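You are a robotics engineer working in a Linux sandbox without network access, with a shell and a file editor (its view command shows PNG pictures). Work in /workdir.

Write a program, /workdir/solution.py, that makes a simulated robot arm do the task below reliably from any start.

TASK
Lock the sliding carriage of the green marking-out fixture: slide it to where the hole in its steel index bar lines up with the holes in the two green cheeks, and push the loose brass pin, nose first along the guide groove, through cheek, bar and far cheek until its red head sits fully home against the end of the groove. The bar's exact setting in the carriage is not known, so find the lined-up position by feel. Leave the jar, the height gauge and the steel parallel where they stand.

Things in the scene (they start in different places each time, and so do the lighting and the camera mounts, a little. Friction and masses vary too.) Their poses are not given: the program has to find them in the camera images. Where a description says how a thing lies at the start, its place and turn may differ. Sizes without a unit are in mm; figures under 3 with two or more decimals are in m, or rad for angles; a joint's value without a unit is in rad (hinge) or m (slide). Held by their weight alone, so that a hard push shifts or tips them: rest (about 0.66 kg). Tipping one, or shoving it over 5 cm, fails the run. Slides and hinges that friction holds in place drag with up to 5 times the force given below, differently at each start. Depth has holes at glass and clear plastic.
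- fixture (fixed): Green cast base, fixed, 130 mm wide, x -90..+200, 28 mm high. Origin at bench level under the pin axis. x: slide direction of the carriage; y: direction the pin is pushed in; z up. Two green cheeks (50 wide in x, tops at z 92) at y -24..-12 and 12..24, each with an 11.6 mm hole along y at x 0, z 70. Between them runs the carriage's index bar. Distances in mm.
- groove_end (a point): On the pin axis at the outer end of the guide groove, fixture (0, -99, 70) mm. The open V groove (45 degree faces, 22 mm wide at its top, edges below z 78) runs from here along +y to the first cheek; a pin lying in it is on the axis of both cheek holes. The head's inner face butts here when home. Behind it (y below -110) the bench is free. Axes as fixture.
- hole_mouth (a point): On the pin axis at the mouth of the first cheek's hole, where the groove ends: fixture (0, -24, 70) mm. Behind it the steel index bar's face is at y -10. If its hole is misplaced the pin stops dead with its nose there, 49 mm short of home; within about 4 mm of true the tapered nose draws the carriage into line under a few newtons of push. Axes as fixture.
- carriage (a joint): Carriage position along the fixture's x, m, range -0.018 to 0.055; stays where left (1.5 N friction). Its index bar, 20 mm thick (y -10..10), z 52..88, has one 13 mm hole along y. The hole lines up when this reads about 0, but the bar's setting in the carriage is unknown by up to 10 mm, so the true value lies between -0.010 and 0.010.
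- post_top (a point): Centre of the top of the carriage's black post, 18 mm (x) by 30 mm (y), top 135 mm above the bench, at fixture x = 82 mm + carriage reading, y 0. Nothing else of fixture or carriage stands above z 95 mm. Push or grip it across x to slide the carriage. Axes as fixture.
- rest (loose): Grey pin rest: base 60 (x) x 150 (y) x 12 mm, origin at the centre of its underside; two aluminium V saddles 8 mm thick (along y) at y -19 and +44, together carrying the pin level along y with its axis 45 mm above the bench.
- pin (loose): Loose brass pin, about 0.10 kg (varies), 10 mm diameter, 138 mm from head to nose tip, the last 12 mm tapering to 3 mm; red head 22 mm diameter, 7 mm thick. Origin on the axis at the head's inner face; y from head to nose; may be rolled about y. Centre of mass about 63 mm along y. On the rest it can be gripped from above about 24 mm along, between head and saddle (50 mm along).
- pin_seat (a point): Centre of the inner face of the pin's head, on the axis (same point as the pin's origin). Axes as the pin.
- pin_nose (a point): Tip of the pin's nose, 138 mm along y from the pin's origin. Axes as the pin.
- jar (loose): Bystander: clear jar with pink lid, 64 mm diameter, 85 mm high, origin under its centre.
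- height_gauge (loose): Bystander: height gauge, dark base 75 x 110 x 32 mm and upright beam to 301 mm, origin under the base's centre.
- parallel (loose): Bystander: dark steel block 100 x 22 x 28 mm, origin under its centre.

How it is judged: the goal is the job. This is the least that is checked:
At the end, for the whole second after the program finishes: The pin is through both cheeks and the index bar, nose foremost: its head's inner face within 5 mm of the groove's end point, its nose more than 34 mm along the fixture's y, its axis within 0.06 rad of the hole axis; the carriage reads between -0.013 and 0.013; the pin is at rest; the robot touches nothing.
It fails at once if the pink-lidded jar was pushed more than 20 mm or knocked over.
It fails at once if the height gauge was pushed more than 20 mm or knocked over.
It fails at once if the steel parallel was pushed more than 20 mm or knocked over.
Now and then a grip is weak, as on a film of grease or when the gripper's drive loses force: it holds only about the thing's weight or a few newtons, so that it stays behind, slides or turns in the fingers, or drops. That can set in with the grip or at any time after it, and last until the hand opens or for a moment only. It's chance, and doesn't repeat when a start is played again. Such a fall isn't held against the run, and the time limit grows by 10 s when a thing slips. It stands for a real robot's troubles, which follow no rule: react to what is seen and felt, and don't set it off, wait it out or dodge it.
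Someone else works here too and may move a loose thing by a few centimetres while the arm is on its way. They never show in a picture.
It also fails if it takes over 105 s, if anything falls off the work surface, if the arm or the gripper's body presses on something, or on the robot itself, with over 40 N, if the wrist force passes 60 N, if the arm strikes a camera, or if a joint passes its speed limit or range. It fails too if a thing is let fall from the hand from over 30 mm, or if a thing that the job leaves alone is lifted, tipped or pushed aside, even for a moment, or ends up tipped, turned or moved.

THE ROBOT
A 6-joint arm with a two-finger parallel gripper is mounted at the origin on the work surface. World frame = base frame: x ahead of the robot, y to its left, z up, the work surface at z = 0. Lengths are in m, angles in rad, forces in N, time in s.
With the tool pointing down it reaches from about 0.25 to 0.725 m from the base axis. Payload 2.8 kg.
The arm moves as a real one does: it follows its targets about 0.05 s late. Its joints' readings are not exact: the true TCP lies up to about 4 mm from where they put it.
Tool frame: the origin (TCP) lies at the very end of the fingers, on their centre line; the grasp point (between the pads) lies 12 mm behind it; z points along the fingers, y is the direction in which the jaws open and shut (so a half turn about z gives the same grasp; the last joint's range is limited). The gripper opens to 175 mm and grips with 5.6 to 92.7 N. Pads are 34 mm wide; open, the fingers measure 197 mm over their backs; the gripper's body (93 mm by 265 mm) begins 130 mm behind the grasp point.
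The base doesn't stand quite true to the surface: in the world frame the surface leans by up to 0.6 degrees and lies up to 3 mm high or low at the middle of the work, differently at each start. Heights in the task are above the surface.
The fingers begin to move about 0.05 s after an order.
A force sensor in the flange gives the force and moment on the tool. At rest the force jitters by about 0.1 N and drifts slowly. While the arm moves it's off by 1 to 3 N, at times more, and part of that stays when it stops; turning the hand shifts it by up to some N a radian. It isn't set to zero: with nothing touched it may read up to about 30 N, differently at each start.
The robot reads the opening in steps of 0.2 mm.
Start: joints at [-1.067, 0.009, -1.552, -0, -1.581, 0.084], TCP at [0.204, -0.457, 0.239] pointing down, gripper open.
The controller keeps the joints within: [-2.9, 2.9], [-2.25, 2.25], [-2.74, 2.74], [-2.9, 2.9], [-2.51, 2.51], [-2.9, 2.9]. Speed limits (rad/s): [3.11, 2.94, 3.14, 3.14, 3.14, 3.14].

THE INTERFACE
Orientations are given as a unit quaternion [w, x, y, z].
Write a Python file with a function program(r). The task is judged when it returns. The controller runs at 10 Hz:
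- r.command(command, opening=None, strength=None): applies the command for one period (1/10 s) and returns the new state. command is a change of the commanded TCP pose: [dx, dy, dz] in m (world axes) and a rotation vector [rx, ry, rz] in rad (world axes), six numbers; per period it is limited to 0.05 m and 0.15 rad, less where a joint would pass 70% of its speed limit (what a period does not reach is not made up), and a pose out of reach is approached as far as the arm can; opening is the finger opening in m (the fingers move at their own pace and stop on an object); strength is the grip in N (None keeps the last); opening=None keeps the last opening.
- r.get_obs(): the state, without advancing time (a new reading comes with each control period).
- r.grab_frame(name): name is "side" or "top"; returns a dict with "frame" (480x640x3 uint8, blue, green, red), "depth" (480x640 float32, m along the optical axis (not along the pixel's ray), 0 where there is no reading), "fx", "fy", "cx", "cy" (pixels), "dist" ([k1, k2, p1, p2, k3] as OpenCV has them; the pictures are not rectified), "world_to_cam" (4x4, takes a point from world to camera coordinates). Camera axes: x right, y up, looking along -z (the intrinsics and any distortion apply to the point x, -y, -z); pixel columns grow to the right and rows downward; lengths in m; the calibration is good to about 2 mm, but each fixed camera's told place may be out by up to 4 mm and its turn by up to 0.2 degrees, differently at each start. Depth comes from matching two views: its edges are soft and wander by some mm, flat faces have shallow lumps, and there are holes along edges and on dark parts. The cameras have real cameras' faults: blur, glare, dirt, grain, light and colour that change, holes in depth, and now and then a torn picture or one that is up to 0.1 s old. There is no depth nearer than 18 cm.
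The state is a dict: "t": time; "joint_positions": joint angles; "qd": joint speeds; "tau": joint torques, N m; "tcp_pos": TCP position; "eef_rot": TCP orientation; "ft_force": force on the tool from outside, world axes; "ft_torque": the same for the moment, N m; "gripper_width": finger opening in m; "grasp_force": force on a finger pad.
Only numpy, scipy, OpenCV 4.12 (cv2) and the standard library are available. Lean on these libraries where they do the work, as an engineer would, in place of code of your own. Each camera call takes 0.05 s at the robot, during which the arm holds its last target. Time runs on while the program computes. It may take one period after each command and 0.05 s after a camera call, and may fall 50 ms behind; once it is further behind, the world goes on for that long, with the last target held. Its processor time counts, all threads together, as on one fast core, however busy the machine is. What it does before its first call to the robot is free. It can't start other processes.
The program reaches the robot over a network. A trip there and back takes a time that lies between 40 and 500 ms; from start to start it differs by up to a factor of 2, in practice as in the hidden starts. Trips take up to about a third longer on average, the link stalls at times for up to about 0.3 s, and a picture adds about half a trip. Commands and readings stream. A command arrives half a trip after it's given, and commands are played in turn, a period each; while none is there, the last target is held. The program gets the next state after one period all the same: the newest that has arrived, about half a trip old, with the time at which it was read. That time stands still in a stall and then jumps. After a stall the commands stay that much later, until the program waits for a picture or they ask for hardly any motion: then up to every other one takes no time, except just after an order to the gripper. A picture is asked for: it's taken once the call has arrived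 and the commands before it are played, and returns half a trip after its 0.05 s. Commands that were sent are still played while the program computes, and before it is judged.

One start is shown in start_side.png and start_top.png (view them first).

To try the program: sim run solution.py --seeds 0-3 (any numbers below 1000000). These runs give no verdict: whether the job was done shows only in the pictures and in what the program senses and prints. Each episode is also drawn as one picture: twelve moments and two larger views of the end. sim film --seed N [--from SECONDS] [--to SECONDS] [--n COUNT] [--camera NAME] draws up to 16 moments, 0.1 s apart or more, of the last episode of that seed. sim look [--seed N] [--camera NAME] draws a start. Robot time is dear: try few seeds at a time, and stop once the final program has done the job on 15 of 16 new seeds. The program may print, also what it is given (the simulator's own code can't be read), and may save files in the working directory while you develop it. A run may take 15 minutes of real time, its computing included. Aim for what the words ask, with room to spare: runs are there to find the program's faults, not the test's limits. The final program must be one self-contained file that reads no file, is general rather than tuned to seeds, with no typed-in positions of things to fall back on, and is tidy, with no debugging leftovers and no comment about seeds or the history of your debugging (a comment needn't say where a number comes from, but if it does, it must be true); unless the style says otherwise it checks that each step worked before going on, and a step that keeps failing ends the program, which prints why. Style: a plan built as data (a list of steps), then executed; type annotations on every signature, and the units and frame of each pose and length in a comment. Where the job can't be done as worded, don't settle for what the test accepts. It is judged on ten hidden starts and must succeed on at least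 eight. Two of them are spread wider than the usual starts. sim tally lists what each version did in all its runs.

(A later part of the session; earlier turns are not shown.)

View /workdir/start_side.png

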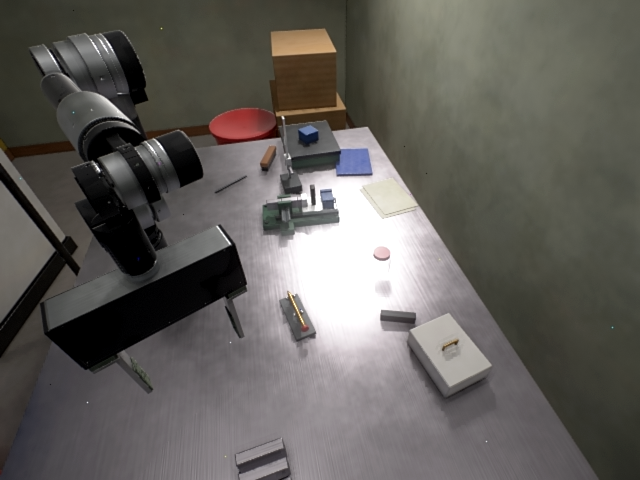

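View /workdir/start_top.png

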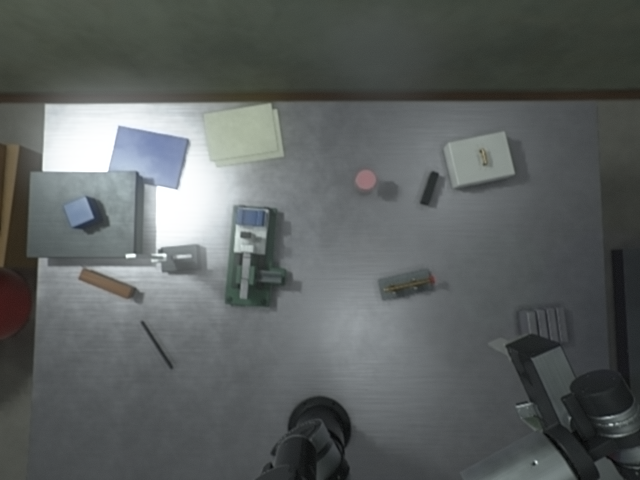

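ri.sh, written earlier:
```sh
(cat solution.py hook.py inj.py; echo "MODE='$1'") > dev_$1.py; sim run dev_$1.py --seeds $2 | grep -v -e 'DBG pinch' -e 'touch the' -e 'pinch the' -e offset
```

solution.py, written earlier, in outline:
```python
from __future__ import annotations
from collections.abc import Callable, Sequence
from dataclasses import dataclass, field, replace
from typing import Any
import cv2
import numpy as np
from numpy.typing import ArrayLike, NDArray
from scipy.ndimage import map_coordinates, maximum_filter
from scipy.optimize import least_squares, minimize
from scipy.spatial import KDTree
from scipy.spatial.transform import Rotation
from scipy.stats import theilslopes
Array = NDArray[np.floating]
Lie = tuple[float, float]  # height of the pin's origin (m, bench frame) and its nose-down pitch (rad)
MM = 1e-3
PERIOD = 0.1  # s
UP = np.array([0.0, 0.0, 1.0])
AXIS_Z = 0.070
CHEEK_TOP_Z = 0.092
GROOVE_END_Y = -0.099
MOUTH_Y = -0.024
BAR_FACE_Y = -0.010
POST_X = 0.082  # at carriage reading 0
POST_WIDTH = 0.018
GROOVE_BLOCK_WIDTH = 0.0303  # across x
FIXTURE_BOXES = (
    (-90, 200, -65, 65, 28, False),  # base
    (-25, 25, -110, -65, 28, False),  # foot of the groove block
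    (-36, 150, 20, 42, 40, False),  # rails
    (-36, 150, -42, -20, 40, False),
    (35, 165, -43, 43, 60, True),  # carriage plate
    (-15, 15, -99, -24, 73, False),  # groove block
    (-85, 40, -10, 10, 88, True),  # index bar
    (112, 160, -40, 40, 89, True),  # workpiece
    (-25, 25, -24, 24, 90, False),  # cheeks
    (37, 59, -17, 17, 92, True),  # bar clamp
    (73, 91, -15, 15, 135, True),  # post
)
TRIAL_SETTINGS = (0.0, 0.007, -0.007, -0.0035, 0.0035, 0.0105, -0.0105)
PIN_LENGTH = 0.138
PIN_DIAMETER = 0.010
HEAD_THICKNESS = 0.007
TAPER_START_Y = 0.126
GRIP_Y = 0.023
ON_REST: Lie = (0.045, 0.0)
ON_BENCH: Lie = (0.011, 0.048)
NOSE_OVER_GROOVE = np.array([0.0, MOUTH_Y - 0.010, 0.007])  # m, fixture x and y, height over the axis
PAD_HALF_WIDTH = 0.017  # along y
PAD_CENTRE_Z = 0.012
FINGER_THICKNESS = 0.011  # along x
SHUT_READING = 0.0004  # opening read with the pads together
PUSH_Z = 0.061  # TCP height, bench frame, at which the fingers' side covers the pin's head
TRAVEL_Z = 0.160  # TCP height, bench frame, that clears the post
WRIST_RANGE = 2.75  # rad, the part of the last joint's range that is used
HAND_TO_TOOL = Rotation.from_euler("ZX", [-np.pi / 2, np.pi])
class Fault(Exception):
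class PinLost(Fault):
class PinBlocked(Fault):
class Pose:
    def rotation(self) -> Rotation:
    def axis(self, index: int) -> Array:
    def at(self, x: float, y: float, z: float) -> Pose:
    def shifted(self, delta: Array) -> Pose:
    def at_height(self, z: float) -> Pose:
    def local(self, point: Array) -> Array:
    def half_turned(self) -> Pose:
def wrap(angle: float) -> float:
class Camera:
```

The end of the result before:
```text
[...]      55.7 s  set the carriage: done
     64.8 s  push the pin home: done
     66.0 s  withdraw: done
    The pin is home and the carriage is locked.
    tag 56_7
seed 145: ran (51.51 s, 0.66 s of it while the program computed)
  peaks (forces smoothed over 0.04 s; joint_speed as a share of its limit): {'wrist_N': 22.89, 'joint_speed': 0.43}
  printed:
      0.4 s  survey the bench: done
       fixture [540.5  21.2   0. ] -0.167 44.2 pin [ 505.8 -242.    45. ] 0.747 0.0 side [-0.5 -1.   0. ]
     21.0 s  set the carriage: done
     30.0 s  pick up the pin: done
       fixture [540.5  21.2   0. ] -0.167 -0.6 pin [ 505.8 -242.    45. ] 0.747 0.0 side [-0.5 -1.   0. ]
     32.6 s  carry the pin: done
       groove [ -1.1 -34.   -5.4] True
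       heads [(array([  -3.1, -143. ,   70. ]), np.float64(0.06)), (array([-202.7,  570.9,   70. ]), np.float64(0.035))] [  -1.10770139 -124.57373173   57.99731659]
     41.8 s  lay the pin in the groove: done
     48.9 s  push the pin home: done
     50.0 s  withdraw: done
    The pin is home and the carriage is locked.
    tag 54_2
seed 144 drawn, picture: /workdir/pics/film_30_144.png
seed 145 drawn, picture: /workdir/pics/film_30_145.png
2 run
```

```bash
cd /workdir; sim run solution.py --seeds 5000-5007 | grep -v -e ': done' -e drawn -e printed
```

```text
seed 5000: ran (52.73 s, 0.49 s of it while the program computed)
  peaks (forces smoothed over 0.04 s; joint_speed as a share of its limit): {'wrist_N': 21.72, 'joint_speed': 0.42}
    The pin is home and the carriage is locked.
seed 5001: ran (52.18 s, 0.4 s of it while the program computed)
  peaks (forces smoothed over 0.04 s; joint_speed as a share of its limit): {'wrist_N': 23.7, 'joint_speed': 0.43}
    The pin is home and the carriage is locked.
seed 5002: ran (49.73 s, 0.45 s of it while the program computed)
  peaks (forces smoothed over 0.04 s; joint_speed as a share of its limit): {'wrist_N': 26.09, 'joint_speed': 0.42}
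    The pin is home and the carriage is locked.
seed 5003: ran (55.48 s, 0.41 s of it while the program computed)
  peaks (forces smoothed over 0.04 s; joint_speed as a share of its limit): {'wrist_N': 23.79, 'joint_speed': 0.39}
    The pin is home and the carriage is locked.
seed 5004: ran (53.36 s, 0.42 s of it while the program computed)
  peaks (forces smoothed over 0.04 s; joint_speed as a share of its limit): {'wrist_N': 27.47, 'joint_speed': 0.38}
    The pin is home and the carriage is locked.
seed 5005: ran (55.47 s, 0.4 s of it while the program computed)
  peaks (forces smoothed over 0.04 s; joint_speed as a share of its limit): {'wrist_N': 22.14, 'joint_speed': 0.37}
    The pin is home and the carriage is locked.
seed 5006: ran (50.48 s, 0.42 s of it while the program computed)
  peaks (forces smoothed over 0.04 s; joint_speed as a share of its limit): {'wrist_N': 22.86, 'joint_speed': 0.36}
    The pin is home and the carriage is locked.
seed 5007: ran (61.44 s, 0.43 s of it while the program computed)
  peaks (forces smoothed over 0.04 s; joint_speed as a share of its limit): {'wrist_N': 25.49, 'joint_speed': 0.45}
     45.6 s  push the pin home: the pin stops 48 mm short with the carriage at 0.4 mm
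    The pin is home and the carriage is locked.
8 run
```

```bash
cd /workdir; sim run solution.py --seeds 5008-5015 | grep -v -e ': done' -e drawn -e printed; sim tally | tail -20; python3 - <<'E'
import cv2,glob,numpy as np
ims=[]
for s in range(5000,5016):
    im=cv2.imread(glob.glob(f'pics/film_*_{s}.png')[0]); c=im[675+110:675+400,600+200:600+500]; ims.append(cv2.resize(c,(465,450),interpolation=cv2.INTER_CUBIC))
cv2.imwrite('o.png',np.vstack([np.hstack(ims[k:k+4]) for k in range(0,16,4)]))
E
```

View /workdir/o.png

```text
seed 5008: ran (45.48 s, 0.4 s of it while the program computed)
  peaks (forces smoothed over 0.04 s; joint_speed as a share of its limit): {'wrist_N': 18.59, 'joint_speed': 0.32}
    The pin is home and the carriage is locked.
seed 5009: ran (65.16 s, 0.35 s of it while the program computed)
  peaks (forces smoothed over 0.04 s; joint_speed as a share of its limit): {'wrist_N': 18.9, 'joint_speed': 0.42}
     49.4 s  push the pin home: the pin stops 48 mm short with the carriage at 0.2 mm
    The pin is home and the carriage is locked.
seed 5010: ran (48.94 s, 0.33 s of it while the program computed)
  peaks (forces smoothed over 0.04 s; joint_speed as a share of its limit): {'wrist_N': 21.42, 'joint_speed': 0.41}
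    The pin is home and the carriage is locked.
seed 5011: ran (48.84 s, 0.41 s of it while the program computed)
  peaks (forces smoothed over 0.04 s; joint_speed as a share of its limit): {'wrist_N': 23.43, 'joint_speed': 0.44}
    The pin is home and the carriage is locked.
seed 5012: ran (46.9 s, 0.42 s of it while the program computed)
  peaks (forces smoothed over 0.04 s; joint_speed as a share of its limit): {'wrist_N': 24.53, 'joint_speed': 0.39}
    The pin is home and the carriage is locked.
seed 5013: ran (59.78 s, 0.47 s of it while the program computed)
  peaks (forces smoothed over 0.04 s; joint_speed as a share of its limit): {'wrist_N': 22.93, 'joint_speed': 0.43}
     44.3 s  push the pin home: the pin stops 48 mm short with the carriage at 0.6 mm
    The pin is home and the carriage is locked.
seed 5014: ran (75.04 s, 0.36 s of it while the program computed)
  peaks (forces smoothed over 0.04 s; joint_speed as a share of its limit): {'wrist_N': 26.32, 'joint_speed': 0.4}
     48.1 s  push the pin home: the pin stops 48 mm short with the carriage at 0.3 mm
     58.2 s  push the pin home: the pin stops 48 mm short with the carriage at 6.6 mm
    The pin is home and the carriage is locked.
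seed 5015: ran (56.11 s, 0.39 s of it while the program computed)
  peaks (forces smoothed over 0.04 s; joint_speed as a share of its limit): {'wrist_N': 26.36, 'joint_speed': 0.45}
    The pin is home and the carriage is locked.
8 run
versions 1-4: 13 runs
version 5, dev.py: 6 runs, on seeds 8-13; peak wrist force 24 N, highest fall 3 mm, largest shift of a thing to be left alone 2 mm
version 6, dev_B.py: 1 runs, on seeds 14; peak wrist force 70 N, highest fall 81 mm, largest shift of a thing to be left alone 1 mm
version 7, dev_C.py: 1 runs, on seeds 15; peak wrist force 25 N, highest fall 65 mm, largest shift of a thing to be left alone 1 mm
version 8, dev_E.py: 1 runs, on seeds 16; peak wrist force 27 N, highest fall 86 mm, largest shift of a thing to be left alone 5 mm
version 9, dev_F.py: 1 runs, on seeds 17; peak wrist force 25 N, highest fall 83 mm, largest shift of a thing to be left alone 6 mm
version 10, dev_B.py: 1 runs, on seeds 14; peak wrist force 16 N, highest fall 90 mm, largest shift of a thing to be left alone 1 mm
version 11, dev_D.py: 1 runs, on seeds 18; peak wrist force 20 N, highest fall 27 mm, largest shift of a thing to be left alone 6 mm
version 12, dev_A.py: 1 runs, on seeds 116; peak wrist force 28 N, highest fall 2 mm, largest shift of a thing to be left alone 0 mm
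version 13, dev_G.py: 1 runs, on seeds 19; peak wrist force 19 N, highest fall 1 mm, largest shift of a thing to be left alone 1 mm
version 14, dev_H.py: 1 runs, on seeds 123; peak wrist force 19 N, highest fall 3 mm, largest shift of a thing to be left alone 0 mm
version 15, dev_W.py: 2 runs, on seeds 144-145; peak wrist force 23 N, highest fall 0 mm, largest shift of a thing to be left alone 2 mm
version 16, solution.py as it stands: 16 runs, on seeds 5000-5015; peak wrist force 28 N, highest fall 2 mm, largest shift of a thing to be left alone 6 mm
```

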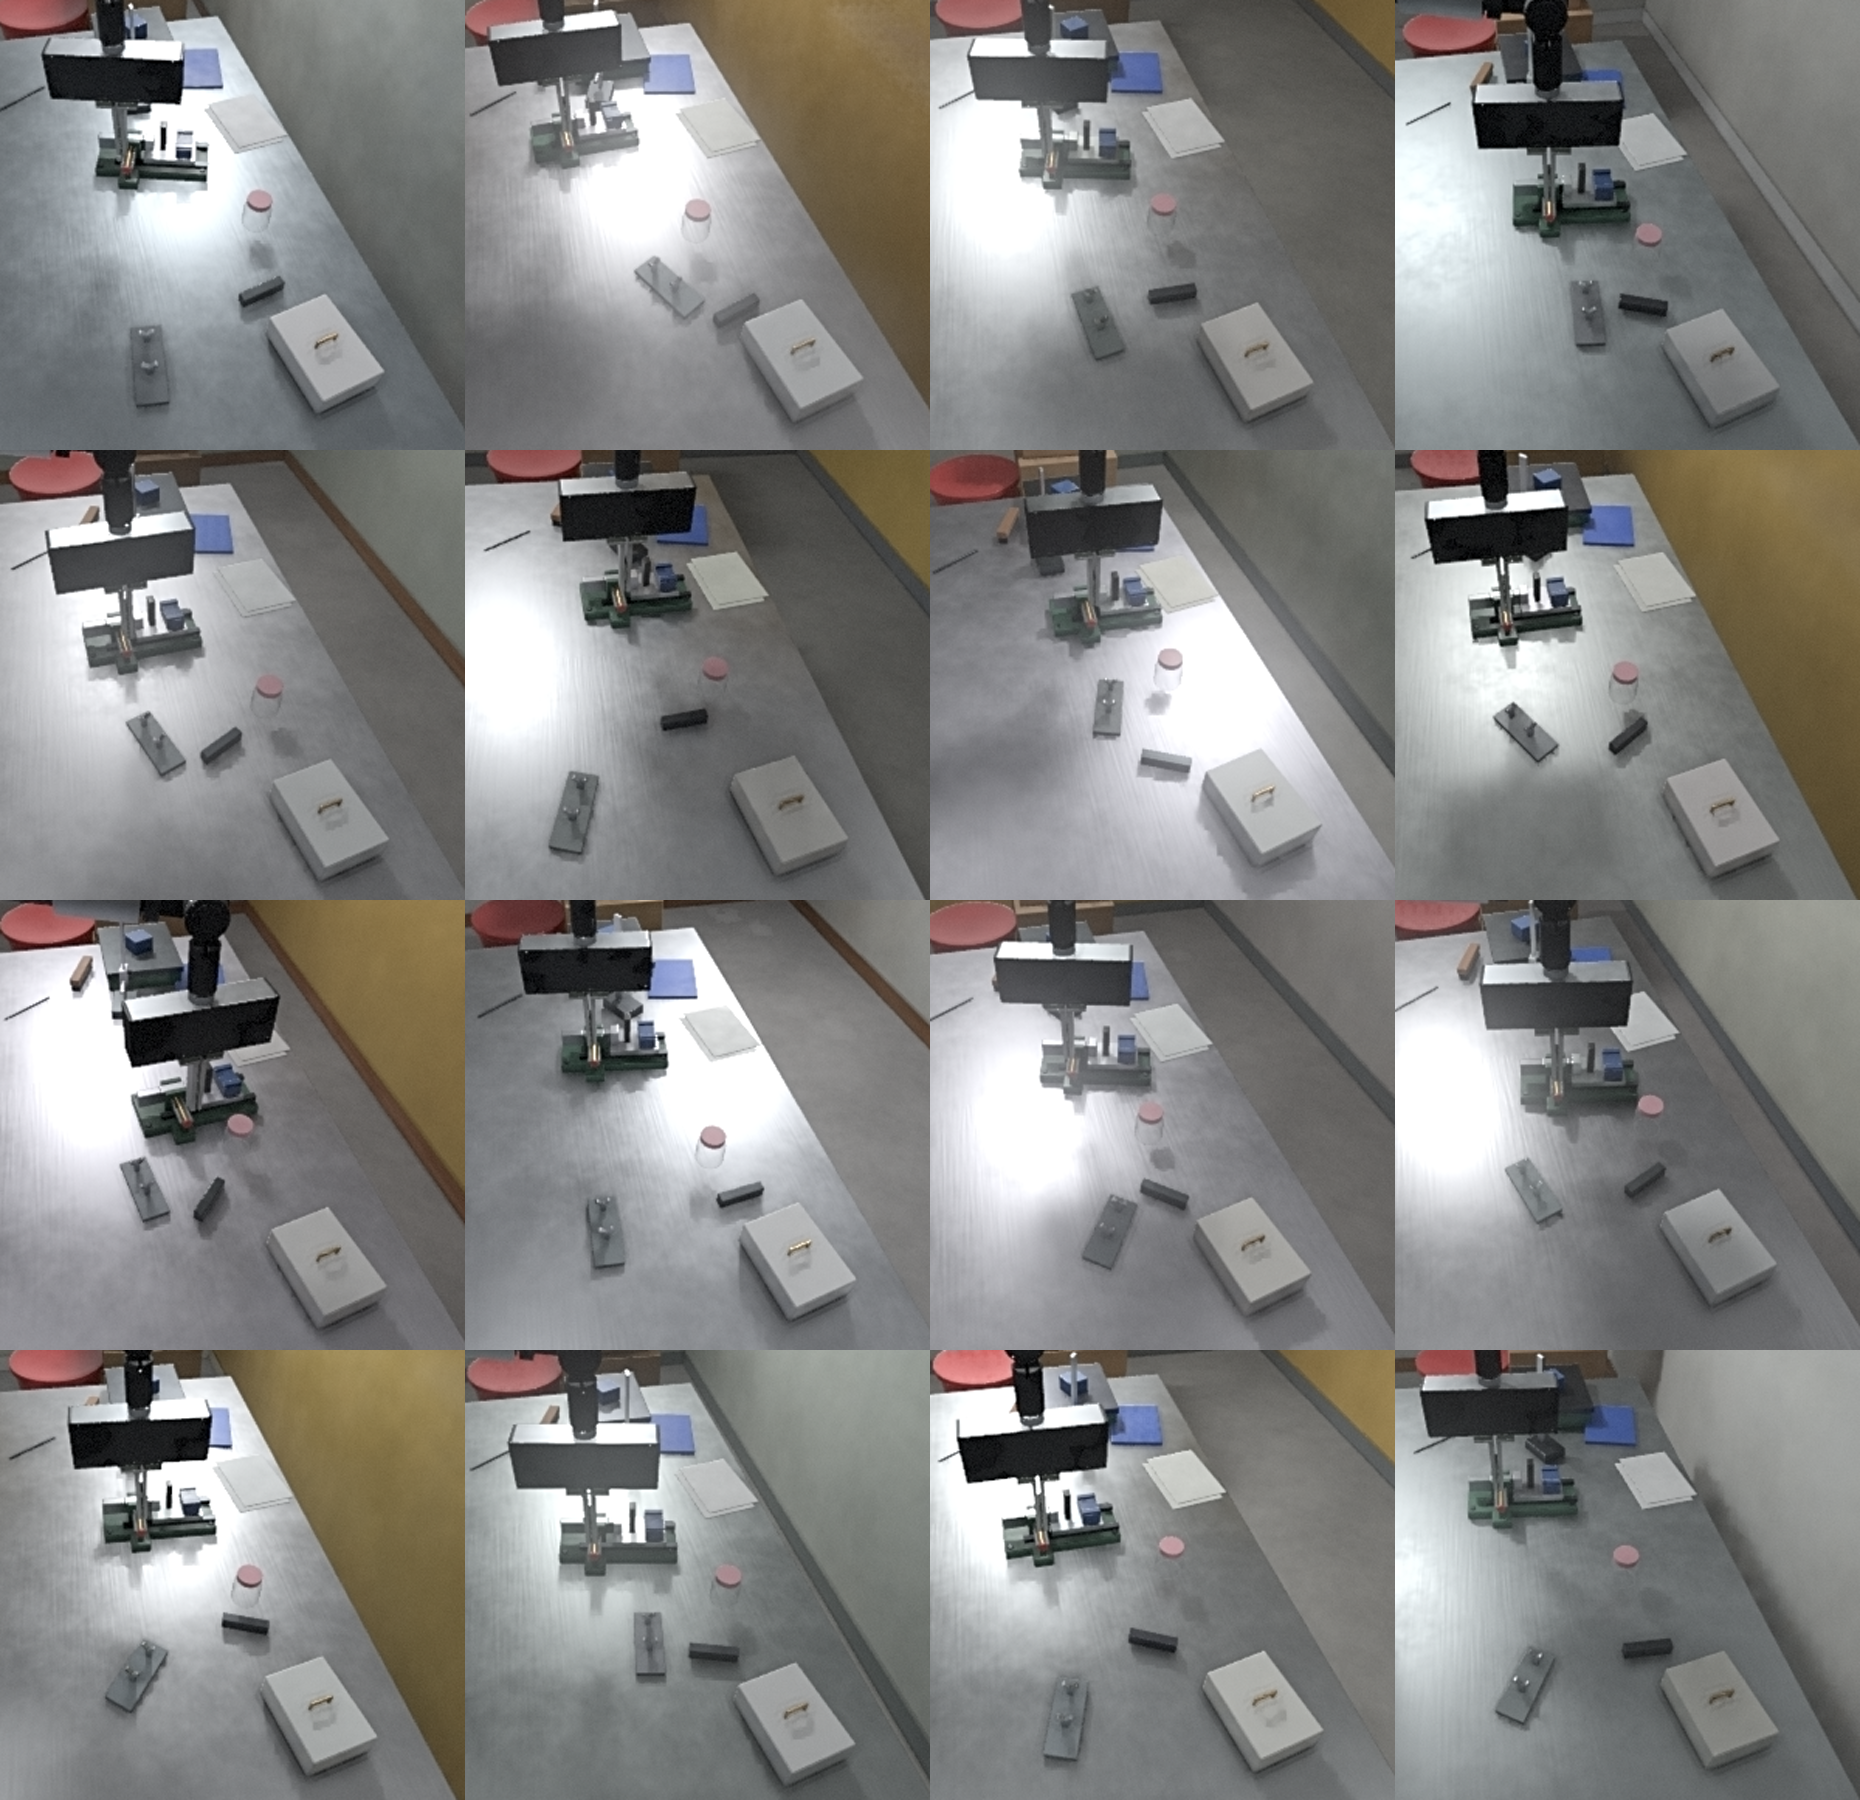

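```bash
cd /workdir; for i in $(seq 5000 5015); do for c in side top; do p=$(sim look --seed $i --camera $c | awk '{print $2}'); mv $p looks/${c}$i.png; done; done; python3 - <<'E'
import cv2,glob,numpy as np
def n(x):
    g=np.log(cv2.cvtColor(x,cv2.COLOR_BGR2GRAY).astype(np.float32)+10); g=cv2.GaussianBlur(g,(0,0),.7)-cv2.GaussianBlur(g,(0,0),6); return np.clip(128+g/g.std()*35,0,255).astype(np.uint8)
for c,x0,sl,out in(('side',600,np.s_[110:380,230:450],'o.png'),('top',0,np.s_[120:320,100:480],'o2.png')):
    ims=[]
    for s in range(5000,5016):
        im=cv2.imread(glob.glob(f'pics/film_*_{s}.png')[0])[675:1125,x0:x0+600]; a=cv2.resize(cv2.imread(f'looks/{c}{s}.png'),(600,450),interpolation=cv2.INTER_AREA)
        a,b=n(a[sl]),n(im[sl]); k=1.9 if c=='side' else 1.6
        ims.append(cv2.resize(np.dstack([a,a,b]),None,fx=k,fy=k,interpolation=cv2.INTER_CUBIC))
    w=4 if c=='side' else 3; ims+=[0*ims[0]]*(-16%w)
    cv2.imwrite(out,np.vstack([np.hstack(ims[k:k+w]) for k in range(0,16,w)]))
E
```

View /workdir/o.png

View /workdir/o2.png

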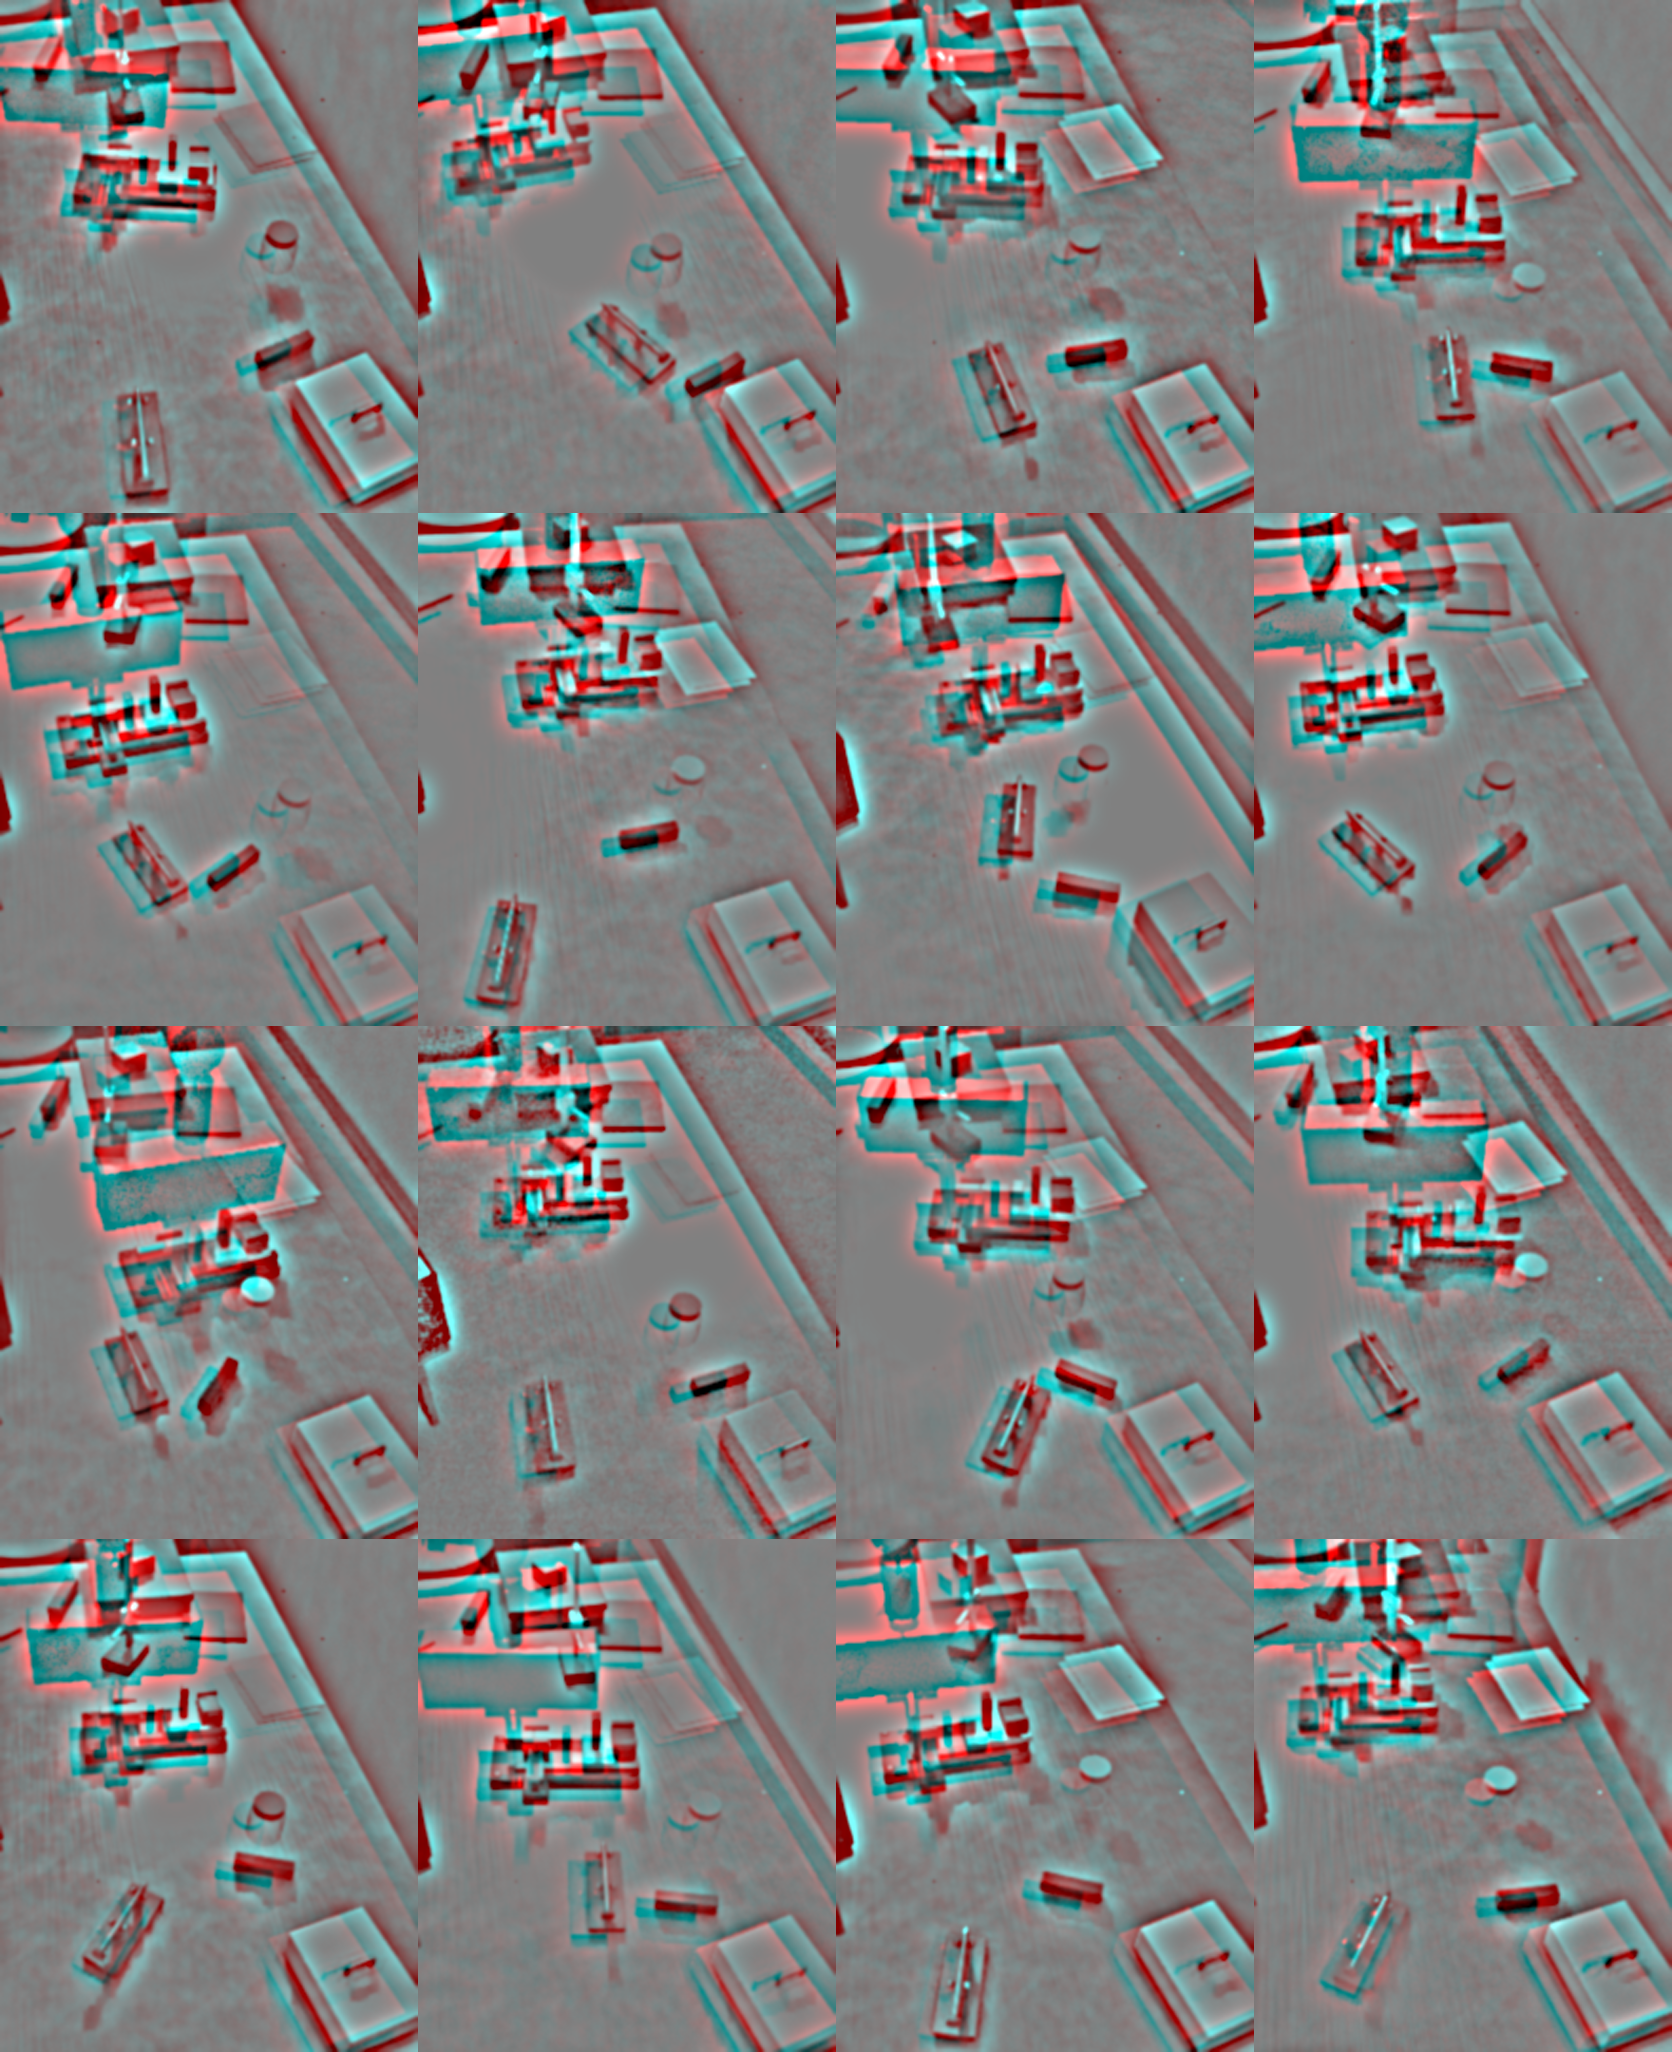

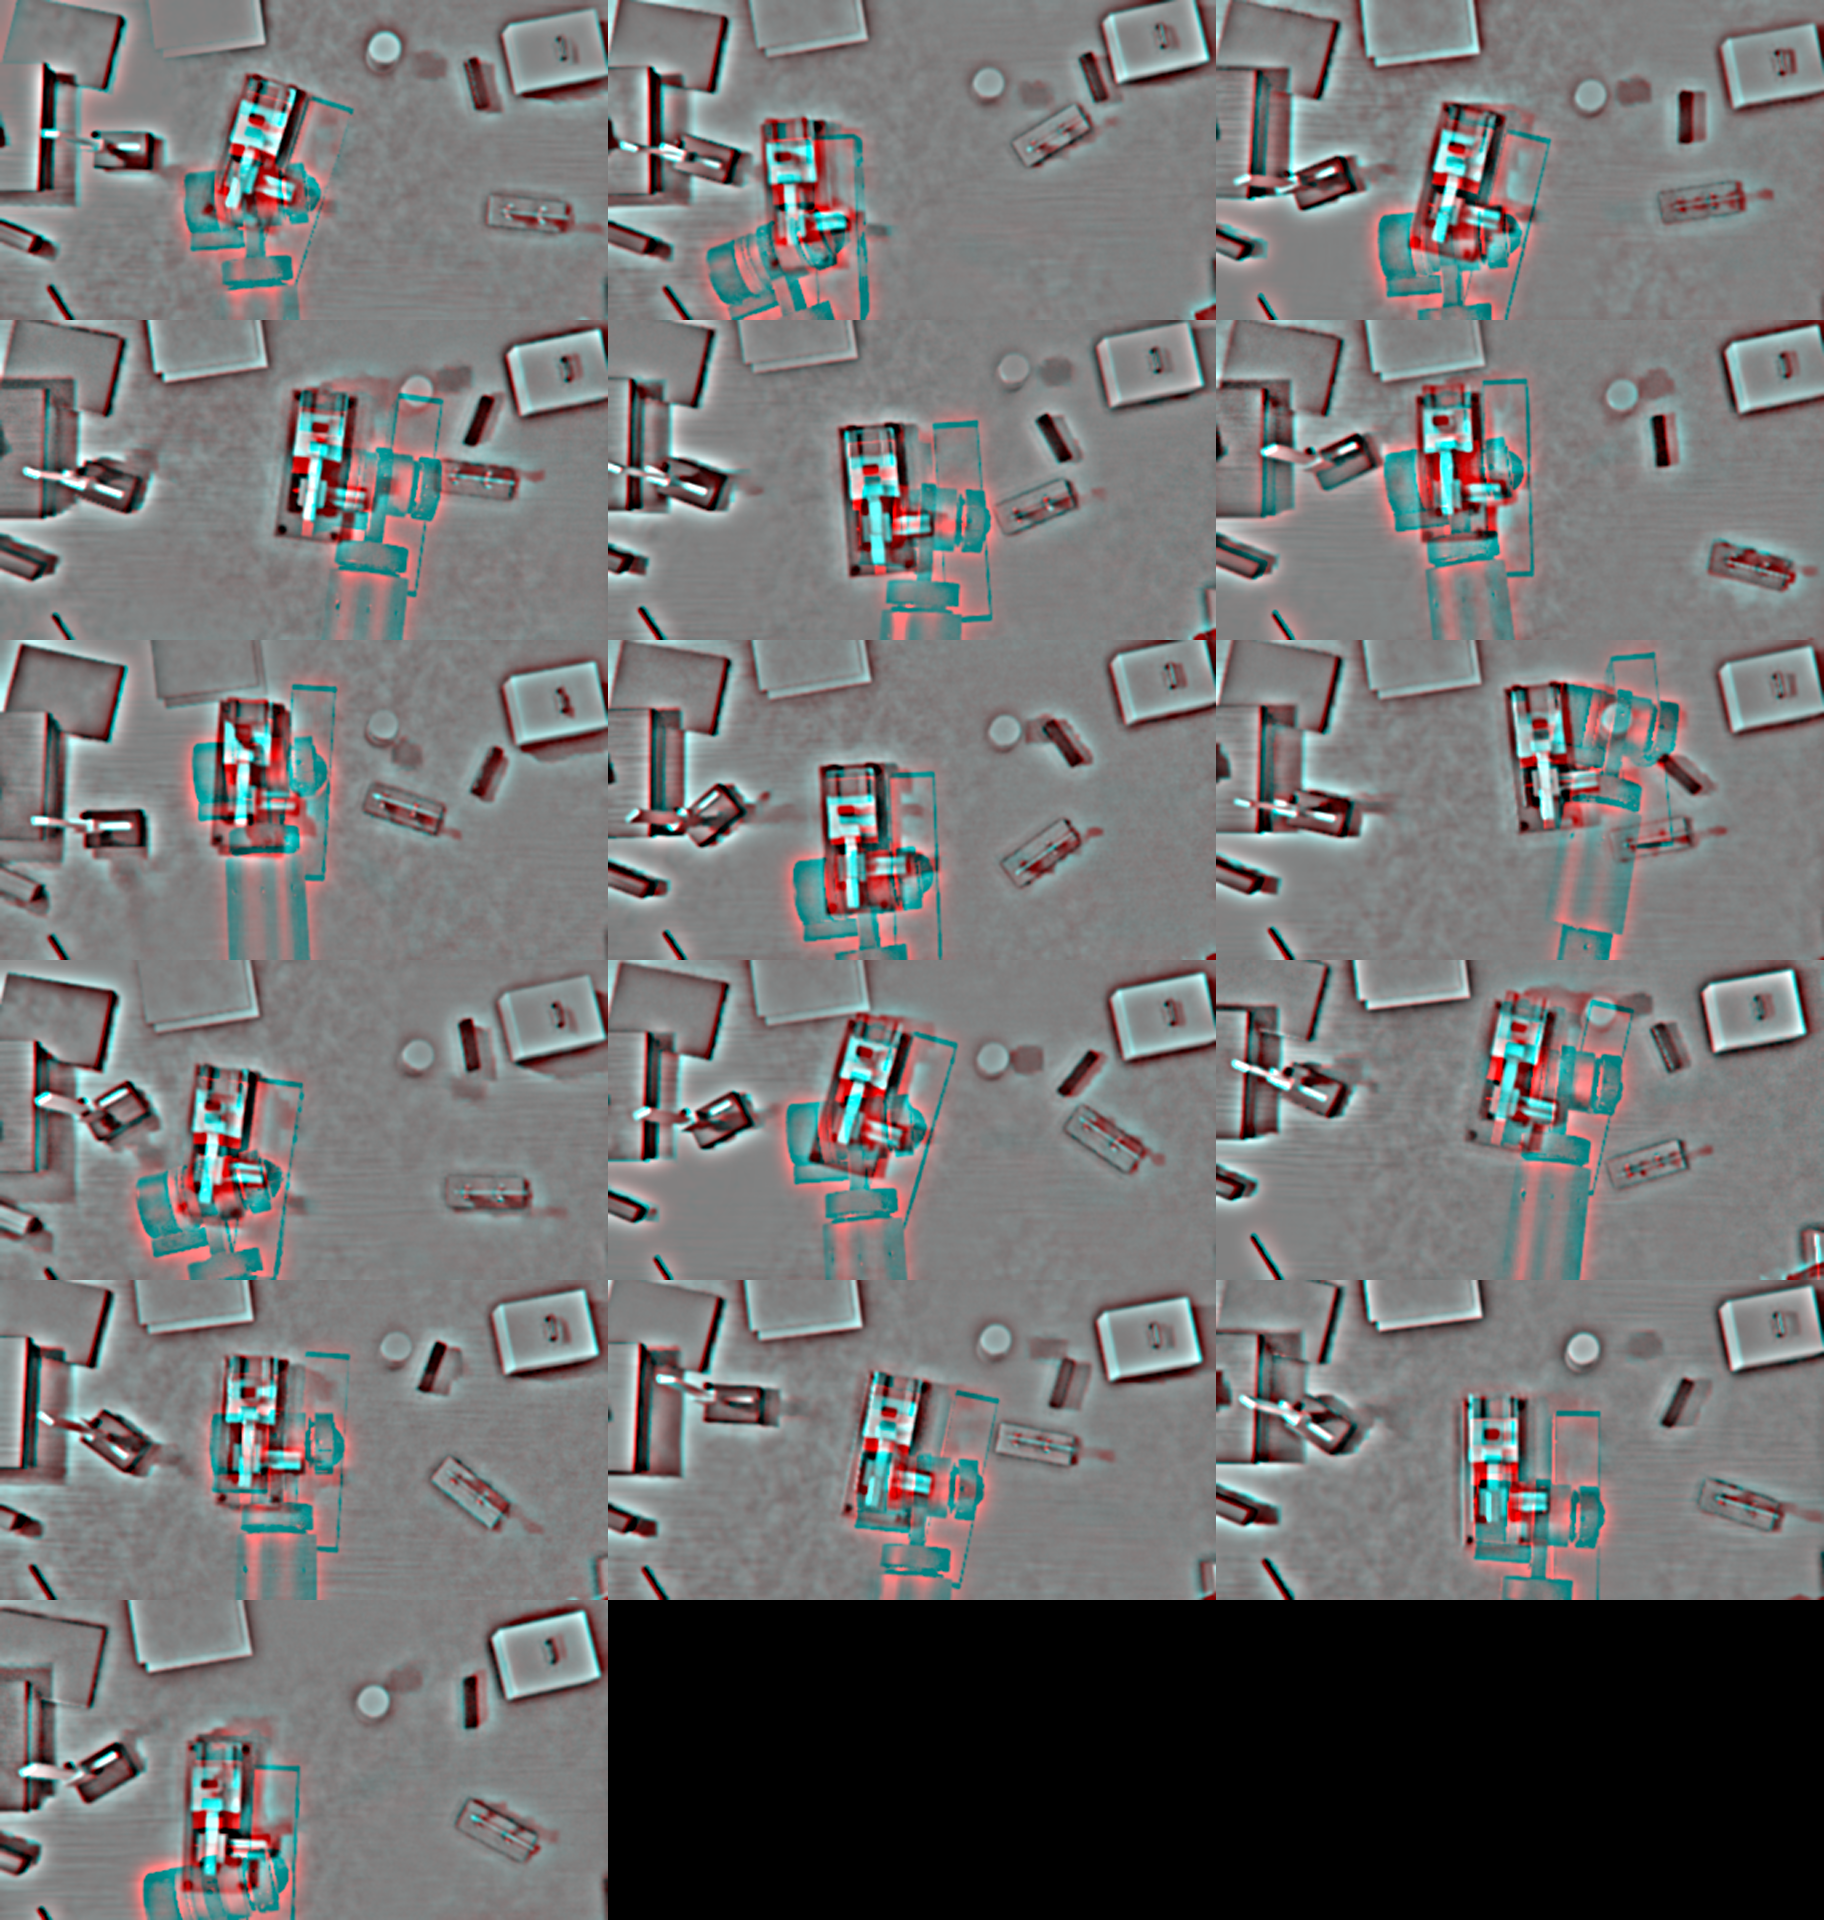

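```bash
cd /workdir; python3 - <<'E'
import cv2,glob,numpy as np
im=cv2.imread(glob.glob('pics/film_*_5005.png')[0])[675:1125,:600]; a=cv2.resize(cv2.imread('looks/top5005.png'),(600,450),interpolation=cv2.INTER_AREA)
z=lambda x:cv2.normalize(cv2.resize(x[245:300,395:470],None,fx=9,fy=9,interpolation=cv2.INTER_CUBIC),None,0,255,cv2.NORM_MINMAX)
A,B=z(a),z(im)
for I in (A,B):
    for k in range(0,675,45): cv2.line(I,(k,0),(k,495),(0,255,255),1); cv2.line(I,(0,k),(675,k),(0,255,255),1)
cv2.imwrite('o.png',np.hstack([A,B]))
E
mkdir -p dev; mv cap.py exp1.py dev*.py hook.py inj*.py g.py v.py tv.py th.py pk.py pl.py lib.py ri.sh data looks dev/; grep -n -i -e dbg -e seed -e 'open(' solution.py; sim tally | tail -1
```

View /workdir/o.png

```text
version 16, solution.py as it stands: 16 runs, on seeds 5000-5015; peak wrist force 28 N, highest fall 2 mm, largest shift of a thing to be left alone 6 mm
```

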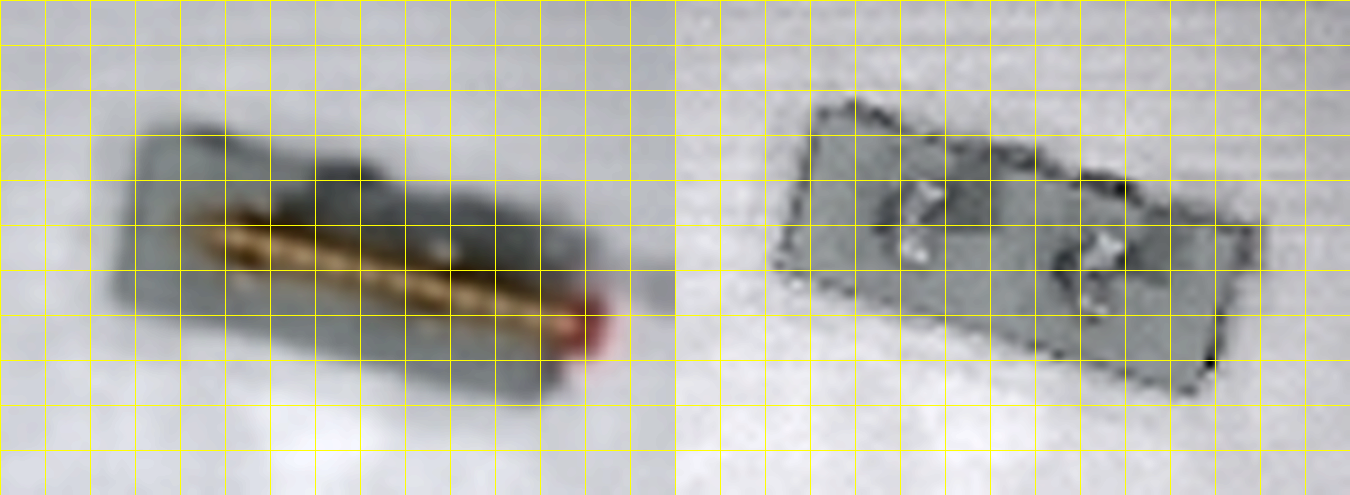

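```bash
cd /workdir; cat > dev/dry.py <<'E'
import sys,pickle,numpy as np; sys.path.insert(0,'/workdir')
import solution as S
from scipy.spatial.transform import Rotation as Ro
class R:
    def __init__(s,fr): s.fr=fr; s.p=np.array([.204,-.457,.239]); s.q=Ro.from_quat([.839,-.544,0,0]); s.t=0; s.w=.175; s.path=[]
    def grab_frame(s,n):
        f=s.fr.pop(0); assert f['name']==n; return f
    def get_obs(s): return dict(t=s.t,tcp_pos=s.p.copy(),eef_rot=np.roll(s.q.as_quat(),1),ft_force=np.zeros(3),qd=np.zeros(6),gripper_width=s.w,grasp_force=0)
    def command(s,c,o=None,st=None):
        assert np.linalg.norm(c[:3])<.05 and np.linalg.norm(c[3:])<.15,c
        s.p+=c[:3]; s.q=Ro.from_rotvec(c[3:])*s.q; s.t+=.1; s.path.append(s.p.copy())
        if o is not None: s.w=max(o,.0094)
        return s.get_obs()
for tag in('58_4','58_1','46_7','42_21'):
    r=R(pickle.load(open(f'dev/data/f_{tag}.pkl','rb'))); top,side=S.Camera(r,'top'),S.Camera(r,'side'); arm=S.Arm(r,top.tilt,top.origin); j=S.Job(top,side,arm,parked=arm.goal)
    S.survey(j); del r.fr[:3]; S.look_for_pin(j); r.path=[]
    try: S.pick_pin(j); m='picked'
    except S.Fault as f: m=f
    P=np.array(r.path); low=P[P[:,2]<.14]
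    print(tag,m,j.grip,'lowest',(j.pin.local(arm.tilt.inv().apply(P[P[:,2].argmin()]-arm.origin))*1e3).round(1),'xy spread below 140 mm',(np.ptp(low[:,:2],axis=0)*1e3).round(1))
E
python3 dev/dry.py; rm -rf __pycache__ o.png o2.png; ls
```

```text
58_4 there was no room to grip the pin by its head's end: it has to be moved first Grip(y=np.float64(0.095), depth=np.float64(0.00413082193946862), turned=np.False_, droop=0.0) lowest [ 0.  95.  -4.1] xy spread below 140 mm [0.9 1.1]
58_1 picked Grip(y=np.float64(0.023), depth=np.float64(0.007589478595870024), turned=np.False_, droop=0.0) lowest [-0.  23.  -7.6] xy spread below 140 mm [1.4 1.3]
46_7 picked Grip(y=np.float64(0.023), depth=np.float64(0.007589478595870024), turned=np.False_, droop=0.0) lowest [ 0.  23.  -7.6] xy spread below 140 mm [0.5 1.1]
42_21 picked Grip(y=np.float64(0.023), depth=np.float64(0.009167292898350802), turned=np.False_, droop=0.0) lowest [ 0.  23.  -9.2] xy spread below 140 mm [1.2 1.6]
dev
pics
solution.py
start_side.png
start_top.png
```

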